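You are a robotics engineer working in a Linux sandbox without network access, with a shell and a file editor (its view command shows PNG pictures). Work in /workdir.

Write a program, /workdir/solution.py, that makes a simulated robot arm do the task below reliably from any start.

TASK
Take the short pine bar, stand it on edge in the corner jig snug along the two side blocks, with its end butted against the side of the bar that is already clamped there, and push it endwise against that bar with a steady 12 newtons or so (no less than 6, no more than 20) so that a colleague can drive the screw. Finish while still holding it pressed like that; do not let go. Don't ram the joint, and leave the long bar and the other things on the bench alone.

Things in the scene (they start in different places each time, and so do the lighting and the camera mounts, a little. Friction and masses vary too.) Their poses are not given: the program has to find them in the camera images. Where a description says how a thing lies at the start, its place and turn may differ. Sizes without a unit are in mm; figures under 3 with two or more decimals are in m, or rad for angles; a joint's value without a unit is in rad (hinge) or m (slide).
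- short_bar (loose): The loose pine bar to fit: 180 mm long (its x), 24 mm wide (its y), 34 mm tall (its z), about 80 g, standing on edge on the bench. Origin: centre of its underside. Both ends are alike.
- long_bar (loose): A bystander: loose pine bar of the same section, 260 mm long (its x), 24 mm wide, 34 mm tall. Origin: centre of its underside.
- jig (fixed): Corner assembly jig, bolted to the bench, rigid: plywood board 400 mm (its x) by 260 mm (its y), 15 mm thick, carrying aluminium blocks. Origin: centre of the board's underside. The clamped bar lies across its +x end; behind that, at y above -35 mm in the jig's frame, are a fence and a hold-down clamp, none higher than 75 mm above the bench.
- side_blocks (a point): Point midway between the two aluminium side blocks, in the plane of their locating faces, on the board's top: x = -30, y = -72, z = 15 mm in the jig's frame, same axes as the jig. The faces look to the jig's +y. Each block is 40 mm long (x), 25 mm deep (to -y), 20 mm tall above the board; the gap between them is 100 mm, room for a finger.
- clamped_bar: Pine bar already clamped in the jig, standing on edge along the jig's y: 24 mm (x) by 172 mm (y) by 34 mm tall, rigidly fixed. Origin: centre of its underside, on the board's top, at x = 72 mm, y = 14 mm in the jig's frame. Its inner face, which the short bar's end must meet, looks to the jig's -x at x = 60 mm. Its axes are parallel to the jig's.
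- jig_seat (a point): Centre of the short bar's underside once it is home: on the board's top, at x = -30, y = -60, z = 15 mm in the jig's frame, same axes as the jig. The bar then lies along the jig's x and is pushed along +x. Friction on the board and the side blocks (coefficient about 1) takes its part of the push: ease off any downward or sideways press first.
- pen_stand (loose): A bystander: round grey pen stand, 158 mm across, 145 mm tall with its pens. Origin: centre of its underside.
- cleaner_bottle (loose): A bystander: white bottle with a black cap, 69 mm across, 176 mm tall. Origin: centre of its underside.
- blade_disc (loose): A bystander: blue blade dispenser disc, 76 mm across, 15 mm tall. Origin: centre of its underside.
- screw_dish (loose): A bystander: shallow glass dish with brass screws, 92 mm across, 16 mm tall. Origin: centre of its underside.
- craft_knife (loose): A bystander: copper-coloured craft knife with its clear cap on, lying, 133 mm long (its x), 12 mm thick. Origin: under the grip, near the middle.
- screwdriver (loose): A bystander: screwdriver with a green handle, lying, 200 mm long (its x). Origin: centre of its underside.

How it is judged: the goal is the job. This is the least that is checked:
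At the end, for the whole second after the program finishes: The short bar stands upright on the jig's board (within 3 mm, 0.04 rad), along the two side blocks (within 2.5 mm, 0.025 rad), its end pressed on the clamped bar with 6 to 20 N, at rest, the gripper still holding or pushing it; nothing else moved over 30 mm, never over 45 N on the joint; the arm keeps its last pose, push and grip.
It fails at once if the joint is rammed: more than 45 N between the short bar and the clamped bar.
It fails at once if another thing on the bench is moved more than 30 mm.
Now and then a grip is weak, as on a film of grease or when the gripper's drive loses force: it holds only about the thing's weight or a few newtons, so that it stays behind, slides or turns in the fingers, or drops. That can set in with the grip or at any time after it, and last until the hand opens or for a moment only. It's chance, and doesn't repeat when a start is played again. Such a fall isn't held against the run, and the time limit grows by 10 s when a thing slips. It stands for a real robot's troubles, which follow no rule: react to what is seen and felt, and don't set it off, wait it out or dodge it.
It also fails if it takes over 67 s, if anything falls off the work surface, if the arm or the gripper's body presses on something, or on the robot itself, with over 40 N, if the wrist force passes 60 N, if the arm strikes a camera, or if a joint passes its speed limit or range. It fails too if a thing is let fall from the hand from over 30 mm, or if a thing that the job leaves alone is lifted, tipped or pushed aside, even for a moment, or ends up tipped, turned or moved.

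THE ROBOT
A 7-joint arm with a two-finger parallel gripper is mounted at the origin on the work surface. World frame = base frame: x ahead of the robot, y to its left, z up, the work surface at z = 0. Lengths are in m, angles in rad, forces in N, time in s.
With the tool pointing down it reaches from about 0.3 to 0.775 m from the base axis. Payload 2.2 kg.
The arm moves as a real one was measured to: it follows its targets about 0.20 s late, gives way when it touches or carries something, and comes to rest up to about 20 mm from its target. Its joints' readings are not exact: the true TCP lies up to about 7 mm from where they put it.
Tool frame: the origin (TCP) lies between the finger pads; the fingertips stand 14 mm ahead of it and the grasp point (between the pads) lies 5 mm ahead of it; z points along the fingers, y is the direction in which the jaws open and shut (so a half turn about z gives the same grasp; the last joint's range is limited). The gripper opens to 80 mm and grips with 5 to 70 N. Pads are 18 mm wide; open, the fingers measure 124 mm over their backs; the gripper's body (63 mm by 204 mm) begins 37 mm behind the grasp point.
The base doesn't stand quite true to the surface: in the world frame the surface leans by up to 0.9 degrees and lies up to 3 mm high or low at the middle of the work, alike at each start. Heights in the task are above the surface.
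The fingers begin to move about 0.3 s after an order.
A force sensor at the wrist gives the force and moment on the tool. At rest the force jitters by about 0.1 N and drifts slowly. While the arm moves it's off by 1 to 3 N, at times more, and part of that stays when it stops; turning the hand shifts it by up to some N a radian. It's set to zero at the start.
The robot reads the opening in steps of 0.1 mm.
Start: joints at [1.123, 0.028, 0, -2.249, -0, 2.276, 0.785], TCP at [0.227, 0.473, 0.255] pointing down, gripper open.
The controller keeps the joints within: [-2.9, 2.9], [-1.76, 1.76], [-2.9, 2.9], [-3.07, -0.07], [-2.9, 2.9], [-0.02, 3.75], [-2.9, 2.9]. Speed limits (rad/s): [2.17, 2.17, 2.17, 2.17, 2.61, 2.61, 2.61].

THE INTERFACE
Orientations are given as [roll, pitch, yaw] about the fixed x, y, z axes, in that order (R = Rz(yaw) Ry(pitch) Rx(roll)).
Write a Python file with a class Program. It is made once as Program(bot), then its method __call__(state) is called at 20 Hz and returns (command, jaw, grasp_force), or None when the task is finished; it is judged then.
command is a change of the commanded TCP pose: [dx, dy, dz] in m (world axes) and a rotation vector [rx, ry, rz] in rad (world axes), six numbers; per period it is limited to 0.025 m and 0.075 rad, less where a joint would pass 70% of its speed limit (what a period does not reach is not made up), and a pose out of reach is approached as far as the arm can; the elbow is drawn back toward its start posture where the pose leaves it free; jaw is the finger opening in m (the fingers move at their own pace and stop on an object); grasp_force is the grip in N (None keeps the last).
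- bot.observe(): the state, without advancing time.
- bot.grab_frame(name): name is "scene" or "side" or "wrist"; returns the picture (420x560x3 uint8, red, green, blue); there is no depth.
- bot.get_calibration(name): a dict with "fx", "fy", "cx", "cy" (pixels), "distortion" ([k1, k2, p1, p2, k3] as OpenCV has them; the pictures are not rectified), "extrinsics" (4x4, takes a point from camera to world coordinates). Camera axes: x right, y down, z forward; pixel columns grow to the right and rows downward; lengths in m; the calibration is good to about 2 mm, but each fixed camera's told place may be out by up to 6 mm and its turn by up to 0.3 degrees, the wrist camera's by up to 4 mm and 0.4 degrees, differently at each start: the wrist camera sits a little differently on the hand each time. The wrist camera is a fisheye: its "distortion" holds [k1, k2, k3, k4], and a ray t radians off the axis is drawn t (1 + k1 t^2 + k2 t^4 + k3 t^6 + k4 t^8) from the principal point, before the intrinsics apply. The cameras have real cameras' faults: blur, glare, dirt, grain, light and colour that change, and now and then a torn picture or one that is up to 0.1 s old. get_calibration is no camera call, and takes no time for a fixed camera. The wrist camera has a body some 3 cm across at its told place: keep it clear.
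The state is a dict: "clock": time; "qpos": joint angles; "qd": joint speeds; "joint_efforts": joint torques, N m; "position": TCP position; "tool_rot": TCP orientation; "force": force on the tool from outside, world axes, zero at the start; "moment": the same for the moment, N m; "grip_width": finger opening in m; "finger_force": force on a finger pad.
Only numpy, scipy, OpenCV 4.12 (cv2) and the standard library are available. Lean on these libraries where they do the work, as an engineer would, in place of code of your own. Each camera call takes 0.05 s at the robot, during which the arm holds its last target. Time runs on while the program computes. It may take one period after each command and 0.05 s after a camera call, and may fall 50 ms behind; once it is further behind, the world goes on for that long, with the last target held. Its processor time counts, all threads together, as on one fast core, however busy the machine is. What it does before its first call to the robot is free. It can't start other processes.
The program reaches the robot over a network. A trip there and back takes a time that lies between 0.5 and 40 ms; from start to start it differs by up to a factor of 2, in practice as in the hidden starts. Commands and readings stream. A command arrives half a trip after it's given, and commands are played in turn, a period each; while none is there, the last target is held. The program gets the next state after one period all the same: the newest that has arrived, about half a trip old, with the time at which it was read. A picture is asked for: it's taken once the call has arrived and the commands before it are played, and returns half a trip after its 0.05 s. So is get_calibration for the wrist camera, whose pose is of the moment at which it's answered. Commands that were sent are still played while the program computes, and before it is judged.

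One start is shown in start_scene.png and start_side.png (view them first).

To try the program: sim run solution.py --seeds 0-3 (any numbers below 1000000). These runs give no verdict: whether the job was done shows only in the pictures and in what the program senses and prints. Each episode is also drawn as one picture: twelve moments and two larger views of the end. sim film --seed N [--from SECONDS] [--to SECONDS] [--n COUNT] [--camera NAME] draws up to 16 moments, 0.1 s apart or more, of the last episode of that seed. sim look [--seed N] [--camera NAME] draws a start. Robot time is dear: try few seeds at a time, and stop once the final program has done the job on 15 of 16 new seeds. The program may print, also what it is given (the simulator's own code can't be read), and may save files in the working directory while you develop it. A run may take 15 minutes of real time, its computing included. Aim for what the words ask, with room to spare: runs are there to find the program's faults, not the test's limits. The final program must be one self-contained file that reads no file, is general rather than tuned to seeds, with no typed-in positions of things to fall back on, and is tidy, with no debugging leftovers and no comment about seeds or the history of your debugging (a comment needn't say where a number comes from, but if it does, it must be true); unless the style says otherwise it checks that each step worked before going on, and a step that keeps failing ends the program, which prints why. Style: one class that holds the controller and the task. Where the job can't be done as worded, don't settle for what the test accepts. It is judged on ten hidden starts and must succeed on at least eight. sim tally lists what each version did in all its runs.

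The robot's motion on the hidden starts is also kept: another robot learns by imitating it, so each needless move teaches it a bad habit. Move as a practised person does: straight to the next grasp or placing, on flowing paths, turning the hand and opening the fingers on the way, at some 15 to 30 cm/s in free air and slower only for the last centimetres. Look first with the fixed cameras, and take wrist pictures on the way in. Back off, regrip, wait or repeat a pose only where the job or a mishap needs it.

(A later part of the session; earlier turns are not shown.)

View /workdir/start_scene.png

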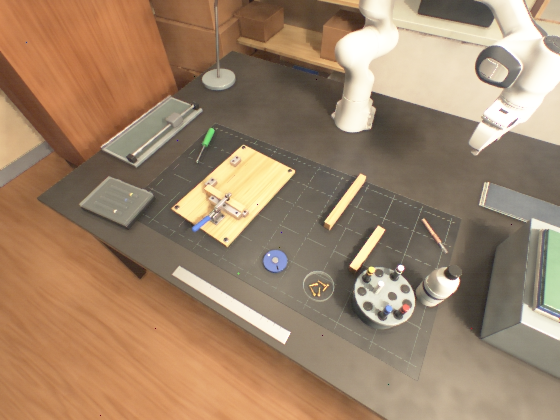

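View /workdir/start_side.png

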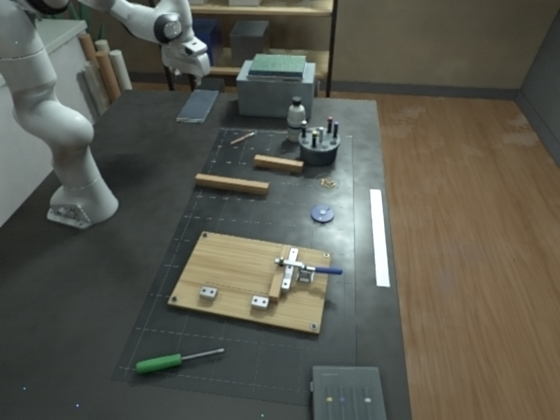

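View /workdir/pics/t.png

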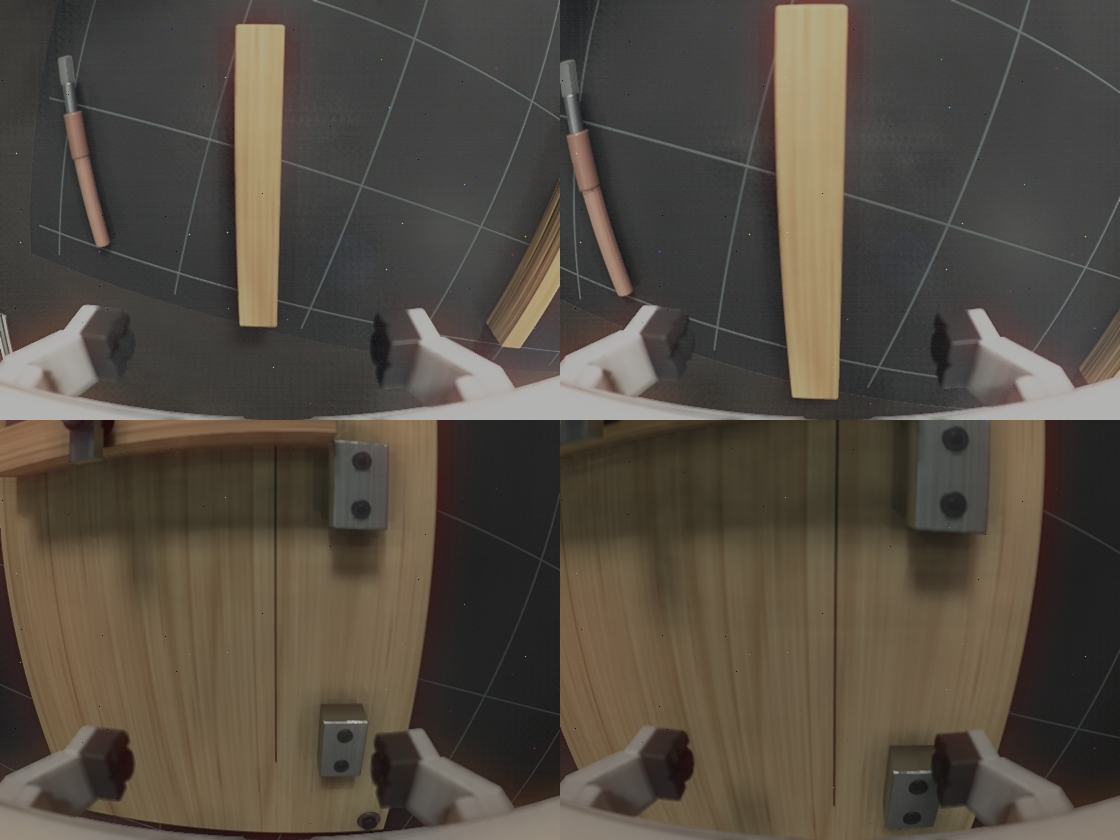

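```bash
cd /workdir; cat > kin.py <<'E'
import numpy as np
from scipy.spatial.transform import Rotation as R
DH=[(0,.333,0),(0,0,-np.pi/2),(0,.316,np.pi/2),(.0825,0,np.pi/2),(-.0825,.384,-np.pi/2),(0,0,np.pi/2),(.088,0,np.pi/2)]
def fk(q,tool=0.107+0.1034):
    T=np.eye(4);Ts=[]
    for (a,d,al),t in zip(DH,q):
        ca,sa,c,s=np.cos(al),np.sin(al),np.cos(t),np.sin(t)
        T=T@np.array([[c,-s,0,a],[s*ca,c*ca,-sa,-d*sa],[s*sa,c*sa,ca,d*ca],[0,0,0,1]]);Ts.append(T)
    p=T[:3,3]+tool*T[:3,2]
    J=np.array([np.r_[np.cross(A[:3,2],p-A[:3,3]),A[:3,2]] for A in Ts]).T
    return p,J,Ts
E
python3 - <<'E'
import pickle
from kin import *
log,pics,info=pickle.load(open('data/exp1.pkl','rb'))
np.set_printoptions(precision=2,suppress=True,linewidth=200,floatmode='fixed')
for k in (0,100,300):
    st=log[k][0]; p,J,Ts=fk(st['qpos']); print((st['position']-p)@Ts[-1][:3,:3]*1e3)
for k in list(range(185,300,3))+list(range(355,470,3)):
    st,c=log[k]; c=log[k-1][1]; p,J,_=fk(st['qpos'])
    e=np.r_[c[:3,3]-st['position'],(R.from_matrix(c[:3,:3])*R.from_euler('xyz',st['tool_rot']).inv()).as_rotvec()]
    print('%.2f'%st['clock'],np.linalg.pinv(J)@e*1e3,st['qd']*100,st['joint_efforts'])
E
```

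```text
[-0.00 -0.00 -4.80]
[-0.00 -0.00 -4.80]
[-0.00 -0.00 -4.80]
9.96 [ 1.15  3.39 -2.95 13.07 -3.91  8.19  1.45] [-2.74 -0.03  2.38  0.10 -1.79 -0.16  0.01] [ -0.54 -38.61   0.16  18.76  -0.38   3.12   0.15]
10.11 [ 1.76  3.28 -3.39 12.98 -3.92  8.26  3.24] [-2.56 -0.08  2.09 -0.07 -1.78  0.11 -0.04] [ -0.49 -38.69   0.19  18.76  -0.40   3.06   0.20]
10.31 [ 3.14  7.08 -3.69 19.93 -4.08  5.23  6.45] [-1.73  0.01  1.75  0.40 -1.10 -0.10 -0.09] [ -0.45 -38.66   0.28  18.87  -0.43   3.08   0.21]
10.46 [ 4.22 13.00 -3.91 28.57 -4.17  0.52  9.32] [-1.49  0.03  2.32  2.67 -1.20 -0.02  0.12] [ -0.47 -38.20   0.36  18.89  -0.41   2.98   0.33]
10.61 [ 4.97 17.54 -4.68 33.75 -4.35 -4.21 12.16] [-1.31  2.00  2.17  4.67 -1.20  0.24  0.42] [ -0.56 -38.08   0.31  18.83  -0.41   2.70   0.35]
10.76 [ 5.26 19.08 -5.08 36.52 -4.42 -9.03 13.37] [-1.19  3.75  2.09  5.90 -1.56 -0.08  1.76] [ -0.52 -38.38   0.41  18.93  -0.44   2.58   0.36]
10.91 [  5.26  18.83  -5.28  38.18  -4.42 -13.90  13.66] [-1.02  4.25  2.00  6.24 -1.59  0.01  1.90] [ -0.57 -38.71   0.36  18.99  -0.38   2.44   0.39]
11.06 [  5.24  18.27  -5.41  39.44  -4.39 -18.83  13.77] [-1.02  4.29  1.90  6.49 -1.51 -0.01  1.94] [ -0.54 -38.91   0.43  19.03  -0.42   2.26   0.38]
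11.21 [  5.24  17.81  -5.48  40.74  -4.42 -23.72  13.74] [-0.97  4.39  1.62  6.49 -1.27  0.01  1.83] [ -0.51 -39.15   0.43  19.13  -0.43   2.12   0.38]
11.36 [  4.34  11.69  -5.85  31.62  -4.31 -23.80  12.33] [-0.96  3.48  1.54  4.95 -1.17 -0.06  1.53] [ -0.63 -39.41   0.46  18.91  -0.35   2.02   0.37]
11.51 [  4.00   8.02  -5.94  26.96  -4.19 -23.82  11.69] [-1.25  1.35  1.36  1.61 -1.15 -0.07  0.80] [ -0.61 -39.56   0.46  19.06  -0.37   1.99   0.38]
11.66 [  3.86   4.76  -5.93  22.09  -4.12 -22.14  11.20] [-1.52  0.36  1.21  0.30 -1.21 -0.06  0.55] [ -0.53 -39.65   0.58  19.15  -0.42   2.05   0.40]
11.81 [  3.24  -1.39  -6.09  11.02  -4.01 -17.14   9.99] [-1.51 -0.04  1.05 -0.01 -0.88  0.10  0.16] [ -0.61 -39.61   0.50  18.52  -0.38   2.02   0.32]
11.96 [  3.19  -7.48  -6.04   0.04  -3.91 -12.16   9.42] [-1.96 -0.06  1.03  0.09 -0.99  0.11  0.19] [ -0.56 -39.63   0.56  17.77  -0.41   2.00   0.36]
12.11 [  3.30 -13.54  -5.87 -10.37  -3.87  -7.21   8.89] [-1.96 -0.01  0.77 -1.44 -0.81  0.00 -0.03] [ -0.54 -39.84   0.55  17.41  -0.41   2.09   0.35]
12.26 [  3.37 -19.63  -5.66 -17.80  -3.81  -2.14   8.31] [-1.66 -0.01  0.87 -3.14 -1.00  0.04  0.07] [ -0.51 -40.39   0.62  17.45  -0.44   2.35   0.34]
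12.41 [  3.27 -25.67  -5.52 -24.02  -3.71   2.83   7.64] [-1.63  0.06  0.69 -3.23 -0.82 -0.16 -0.04] [ -0.49 -40.99   0.65  17.41  -0.37   2.58   0.29]
12.56 [  3.16 -31.80  -5.35 -30.21  -3.63   7.85   6.88] [-1.55  0.04  0.54 -3.12 -0.68 -0.06 -0.06] [ -0.52 -41.40   0.66  17.31  -0.42   2.73   0.34]
12.71 [  3.69 -33.44  -5.02 -28.94  -3.62   9.53   7.22] [-1.50 -0.86  0.73 -3.58 -0.98 -0.20  0.06] [ -0.57 -41.70   0.73  17.34  -0.44   2.89   0.30]
12.86 [  4.29 -31.82  -4.86 -25.05  -3.68   9.52   8.04] [-1.25 -1.27  0.92 -1.49 -0.62  0.06 -0.01] [ -0.50 -41.47   0.76  17.36  -0.44   2.92   0.28]
13.01 [  4.50 -30.40  -5.02 -23.72  -3.80   9.49   8.64] [-0.62 -0.75  0.75 -0.41 -0.51 -0.06  0.07] [ -0.51 -41.31   0.79  17.19  -0.39   2.87   0.32]
13.16 [  8.85 -31.33  -4.61 -26.19  -4.27  10.91  14.56] [-0.23 -0.37  0.95 -0.71 -0.60 -0.03  0.44] [ -0.25 -41.31   0.97  17.15  -0.43   2.87   0.45]
13.31 [ 11.42 -32.19  -4.94 -27.78  -5.07  12.30  18.29] [ 0.00 -0.66  2.74 -1.42 -1.04  0.05  3.13] [ -0.06 -41.34   0.90  17.20  -0.47   2.96   0.37]
13.46 [ 12.71 -32.52  -5.68 -28.38  -6.22  13.68  20.15] [ 0.02 -1.05  3.10 -1.64 -1.27 -0.13  3.56] [  0.13 -41.25   0.86  17.20  -0.42   3.00   0.34]
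13.61 [ 14.02 -32.53  -6.26 -28.76  -7.39  15.03  21.79] [ 0.01 -1.14  2.66 -1.70 -1.18 -0.02  3.70] [  0.36 -41.22   0.92  17.16  -0.41   3.08   0.37]
13.76 [ 15.52 -32.38  -6.72 -29.03  -8.54  16.33  23.61] [ 0.15 -1.22  2.57 -1.64 -1.25 -0.01  3.54] [  0.63 -41.11   0.99  17.11  -0.38   3.09   0.39]
13.91 [ 17.05 -32.21  -7.16 -29.24  -9.75  17.59  25.41] [-0.07 -1.14  2.45 -1.62 -1.19 -0.11  3.55] [  0.99 -41.08   1.07  17.15  -0.43   3.15   0.43]
14.06 [ 16.99 -31.60  -7.74 -28.52 -10.63  18.40  25.22] [ 0.96 -0.89  1.84 -1.58 -1.10 -0.10  3.66] [  1.18 -41.01   1.15  17.14  -0.43   3.18   0.39]
14.21 [ 13.98 -30.18  -8.50 -26.39 -10.62  18.28  21.52] [ 1.09 -0.82  0.71 -0.97 -0.41  0.06  1.95] [  0.81 -40.94   0.91  17.16  -0.41   3.18   0.34]
14.36 [ 13.01 -29.48  -8.60 -25.54 -10.47  18.25  20.34] [-0.19 -0.16 -0.01 -0.41 -0.18 -0.06  0.21] [  0.87 -40.95   0.96  17.10  -0.39   3.15   0.35]
14.51 [  9.99 -28.32  -9.06 -23.52 -10.08  17.40  16.53] [-0.04 -0.12  0.07 -0.06  0.02  0.03  0.12] [  0.65 -40.89   0.84  17.13  -0.39   3.19   0.34]
14.66 [  5.64 -26.85  -9.84 -20.82  -9.62  16.08  11.06] [ 0.04  0.07  0.06 -0.05  0.07  0.10 -0.08] [ -0.19 -40.94   0.17  17.35  -0.38   3.17   0.29]
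14.81 [  1.41 -25.36 -10.57 -18.11  -9.21  14.70   5.63] [-0.73  0.04 -0.03  0.04 -0.03  0.01 -0.09] [ -0.86 -40.93  -0.39  17.50  -0.34   3.23   0.20]
14.96 [ -1.11 -23.83 -10.41 -15.28  -9.51  13.32   0.70] [-3.00  0.02 -0.14  0.07 -0.29 -0.09 -0.10] [ -0.78 -40.89  -0.37  17.68  -0.39   3.15   0.08]
15.11 [ -2.32 -22.23  -9.24 -12.38  -9.82  11.91  -3.65] [-3.61  0.05  0.06  0.06 -0.72  0.05  0.05] [ -0.54 -40.89  -0.18  17.90  -0.42   3.17  -0.03]
15.26 [ -3.48 -20.64  -7.92  -9.42  -9.97  10.56  -7.90] [-3.42  0.06 -0.18 -0.04 -0.83 -0.04 -0.10] [ -0.48 -40.84  -0.18  18.04  -0.43   3.16  -0.13]
15.41 [ -4.99 -19.01  -6.87  -6.40 -10.07   9.15 -12.28] [-3.14  0.01 -0.06  0.02 -0.84  0.03  0.01] [ -0.55 -40.90  -0.19  18.25  -0.44   3.17  -0.24]
15.56 [ -2.41 -18.94  -5.11  -6.33 -10.47   9.13 -11.29] [-2.19  0.07 -0.02 -0.24 -0.69  0.01  0.08] [ -0.28 -40.88  -0.03  18.37  -0.44   3.16  -0.30]
15.71 [ -1.35 -18.91  -4.34  -6.31 -10.54   9.15 -10.82] [-0.31  0.05 -0.02 -0.11 -0.21 -0.02 -0.07] [ -0.34 -40.88   0.03  18.44  -0.39   3.18  -0.29]
18.51 [ -1.97  -0.14  -2.93   1.37  -7.88  18.33 -10.13] [ 0.08  0.43  0.10 -0.04 -0.24  0.40  0.06] [ -0.56 -38.56   0.35  17.97  -0.41   3.24  -0.20]
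18.66 [-0.95  0.67 -3.80  4.32 -9.23 12.29 -8.66] [-0.04 -0.21 -0.01 -0.11 -0.09  0.08  0.07] [ -0.60 -38.47   0.36  17.92  -0.43   3.18  -0.19]
18.81 [  1.82   3.51  -6.19  13.09 -12.51  -5.25  -4.05] [ 0.02 -0.05  0.02 -0.06 -1.62 -0.10  0.13] [ -0.47 -38.31   0.27  18.15  -0.44   2.69  -0.17]
18.96 [  4.06   6.14  -8.06  21.85 -14.34 -22.74   0.72] [ 0.06  0.43 -0.07  0.06 -2.18 -0.17  0.05] [ -0.27 -38.24   0.23  18.38  -0.43   2.20  -0.01]
19.11 [  6.20   8.26  -9.78  30.55 -15.82 -38.37   5.44] [ 0.00  0.37  0.11  0.33 -2.36 -4.57  0.17] [ -0.14 -38.35   0.09  18.88  -0.41   1.94   0.04]
19.26 [  8.14  10.44 -11.20  36.40 -17.10 -44.25   9.92] [ 0.11  0.74 -0.01  3.63 -2.08 -9.93 -0.03] [ -0.04 -38.39  -0.03  18.92  -0.39   1.89   0.06]
19.41 [  9.92  12.08 -12.50  38.29 -18.40 -45.44  14.15] [ -0.13   1.16  -0.03   5.36  -2.00 -11.10  -0.01] [  0.08 -38.47  -0.04  18.88  -0.42   1.89   0.18]
19.56 [ 11.62  12.98 -13.58  38.92 -19.54 -45.66  18.25] [ -0.00   1.86   0.06   5.71  -2.03 -11.39  -0.07] [  0.23 -38.53  -0.14  18.89  -0.43   1.84   0.27]
19.71 [ 11.37  11.16 -13.12  33.24 -18.11 -34.59  19.60] [-0.01  2.23 -0.04  5.57 -1.54 -9.47 -0.09] [  0.31 -38.72  -0.24  18.94  -0.39   1.86   0.34]
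19.86 [ 10.88   8.60 -12.60  27.65 -16.94 -26.95  19.55] [ 0.03  1.26 -0.06  1.95 -0.45 -2.09  0.02] [  0.30 -38.76  -0.26  18.92  -0.39   1.84   0.34]
20.01 [ 10.78   7.24 -12.49  25.97 -16.63 -25.45  19.54] [-0.07  0.42 -0.00  0.38 -0.04 -0.45 -0.02] [  0.27 -38.86  -0.21  19.05  -0.34   1.83   0.33]
20.16 [  7.98   3.56 -10.28  16.49 -12.81  -7.89  15.68] [ 0.06 -0.09 -0.03  0.03 -0.06  0.12  0.13] [  0.15 -38.98  -0.17  18.88  -0.31   2.18   0.29]
20.31 [ 5.24  0.11 -8.17  7.30 -9.16  9.47 11.88] [ 0.01  0.19  0.05  0.16 -0.05  0.11  0.14] [ -0.04 -39.20  -0.15  18.69  -0.21   2.64   0.22]
20.46 [ 2.51 -3.26 -5.99 -1.83 -5.46 26.39  8.03] [ 0.10 -0.00 -0.07 -0.05  0.04  2.12 -0.08] [ -0.21 -39.31  -0.09  18.35   0.00   3.11   0.28]
20.61 [ -0.16  -6.34  -3.80 -10.79  -1.74  36.23   4.23] [-0.01 -0.09 -0.03  0.00  0.05  6.70 -0.05] [ -0.39 -39.07  -0.03  17.54   0.13   3.08   0.23]
20.76 [ -2.99  -9.22  -1.60 -18.27   2.04  41.40   0.38] [-0.15  0.08 -0.07 -2.38  0.12  9.57 -0.02] [ -0.61 -39.03   0.04  17.30   0.26   3.12   0.13]
20.91 [ -5.63 -11.99   0.95 -21.64   5.74  42.69  -3.58] [-0.41  0.02  0.01 -4.36 -0.06 11.55 -0.03] [ -0.61 -39.27   0.23  17.37   0.38   3.11   0.07]
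21.06 [ -7.06 -13.63   3.10 -20.41   8.13  36.68  -6.15] [-0.79  0.05  0.05 -4.43  0.11 11.79 -0.19] [ -0.57 -39.49   0.50  17.35   0.56   3.18   0.07]
21.21 [ -6.49 -13.40   3.63 -14.83   7.95  24.34  -6.05] [-0.55  0.03  0.06 -1.99 -0.04  3.94 -0.12] [ -0.49 -39.66   0.58  17.50   0.60   3.15  -0.01]
21.36 [ -6.38 -13.32   3.70 -13.40   7.86  21.38  -6.04] [-0.04 -0.06  0.11  0.03 -0.02  0.66 -0.11] [ -0.51 -39.55   0.58  17.35   0.57   3.14   0.02]
21.51 [ -7.85 -13.36   5.13 -13.36   6.48  20.95 -13.02] [-0.06  0.03  0.12  0.02 -0.17  0.20 -0.03] [ -0.48 -39.59   0.67  17.29   0.56   3.18  -0.07]
21.66 [-10.08 -13.38   7.29 -13.38   4.41  20.93 -23.53] [ 0.08  0.01 -0.03 -0.05  0.10  0.15 -0.03] [ -0.41 -39.58   0.93  17.33   0.31   3.16  -0.31]
21.81 [-11.74 -13.37   8.84 -13.40   2.87  20.96 -31.27] [ 0.03  0.08  0.04  0.05  0.11 -0.10 -4.90] [ -0.44 -39.56   1.06  17.38   0.23   3.22  -0.39]
21.96 [-12.29 -13.40   9.34 -13.38   2.34  20.98 -33.83] [ 0.04  0.00  0.30  0.03 -0.01 -0.21 -6.97] [ -0.56 -39.57   1.17  17.29   0.14   3.16  -0.35]
22.11 [-12.35 -13.39   9.14 -13.42   1.67  20.97 -34.57] [-0.94  0.19  1.06 -0.03  0.03  0.07 -7.50] [ -0.59 -39.58   1.14  17.32   0.08   3.19  -0.31]
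22.26 [-11.95 -13.40   8.69 -13.37   0.70  20.94 -34.49] [-1.30  0.02  1.14  0.03  0.08 -0.12 -7.82] [ -0.54 -39.57   1.13  17.31   0.05   3.13  -0.37]
22.41 [-11.40 -13.39   8.21 -13.40  -0.26  20.92 -34.10] [-1.20  0.06  0.94  0.02 -0.04 -0.06 -7.75] [ -0.57 -39.55   1.17  17.32  -0.05   3.15  -0.38]
22.56 [ -8.97 -13.35   5.89 -13.34   0.75  20.84 -24.46] [-0.66 -0.08  0.51  0.14  0.01 -0.22 -4.37] [ -0.48 -39.54   1.20  17.35  -0.07   3.16  -0.37]
22.71 [ -8.15 -13.38   5.19 -13.34   1.30  20.84 -21.05] [-0.11 -0.02  0.09  0.01  0.03 -0.28 -1.26] [ -0.53 -39.56   1.26  17.30  -0.04   3.16  -0.34]
22.86 [ -7.17 -13.36   4.30 -13.33   2.20  20.81 -16.55] [-0.01 -0.11 -0.06  0.01 -0.06  0.02 -0.45] [ -0.47 -39.54   1.17  17.33  -0.04   3.15  -0.40]
23.01 [ -4.96 -13.36   2.13 -13.34   4.30  20.78  -6.00] [-0.01 -0.07 -0.00  0.13  0.04 -0.11 -0.10] [ -0.56 -39.57   0.88  17.24   0.20   3.21  -0.11]
23.16 [ -2.72 -13.33  -0.00 -13.31   6.39  20.75   4.53] [-0.00 -0.02  0.06 -0.01  0.08  0.03  0.05] [ -0.59 -39.59   0.60  17.31   0.39   3.14   0.15]
23.31 [ -0.34 -13.32  -2.00 -13.29   8.37  20.70  14.92] [-0.33  0.03  0.07 -0.12 -0.03  0.03  1.33] [ -0.59 -39.53   0.44  17.30   0.61   3.19   0.35]
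23.46 [  0.84 -13.33  -3.03 -13.32   9.35  20.68  20.13] [ 0.00 -0.11 -0.17  0.10  0.10  0.02  5.91] [ -0.47 -39.52   0.30  17.32   0.75   3.19   0.41]
23.61 [  1.19 -13.32  -3.37 -13.28   9.72  20.69  21.85] [-0.10 -0.01 -0.07  0.14 -0.03 -0.08  7.13] [ -0.33 -39.58   0.14  17.37   0.78   3.19   0.38]
23.76 [  1.39 -13.30  -3.52 -13.29   9.87  20.70  22.66] [ 0.02  0.01 -0.06 -0.10  0.09  0.07  7.58] [ -0.29 -39.58   0.06  17.35   0.85   3.11   0.34]
23.91 [  0.05 -13.31  -2.23 -13.30   8.60  20.71  16.32] [ 0.02 -0.05 -0.02 -0.09  0.00 -0.08  6.47] [ -0.22 -39.54   0.01  17.30   0.92   3.19   0.36]
24.06 [ -0.98 -13.32  -1.24 -13.32   7.65  20.68  11.48] [ 0.05 -0.11 -0.07  0.07 -0.05 -0.02  1.65] [ -0.22 -39.58   0.02  17.30   0.91   3.18   0.39]
Traceback (most recent call last):
  File "<stdin>", line 8, in <module>
IndexError: list index out of range
```

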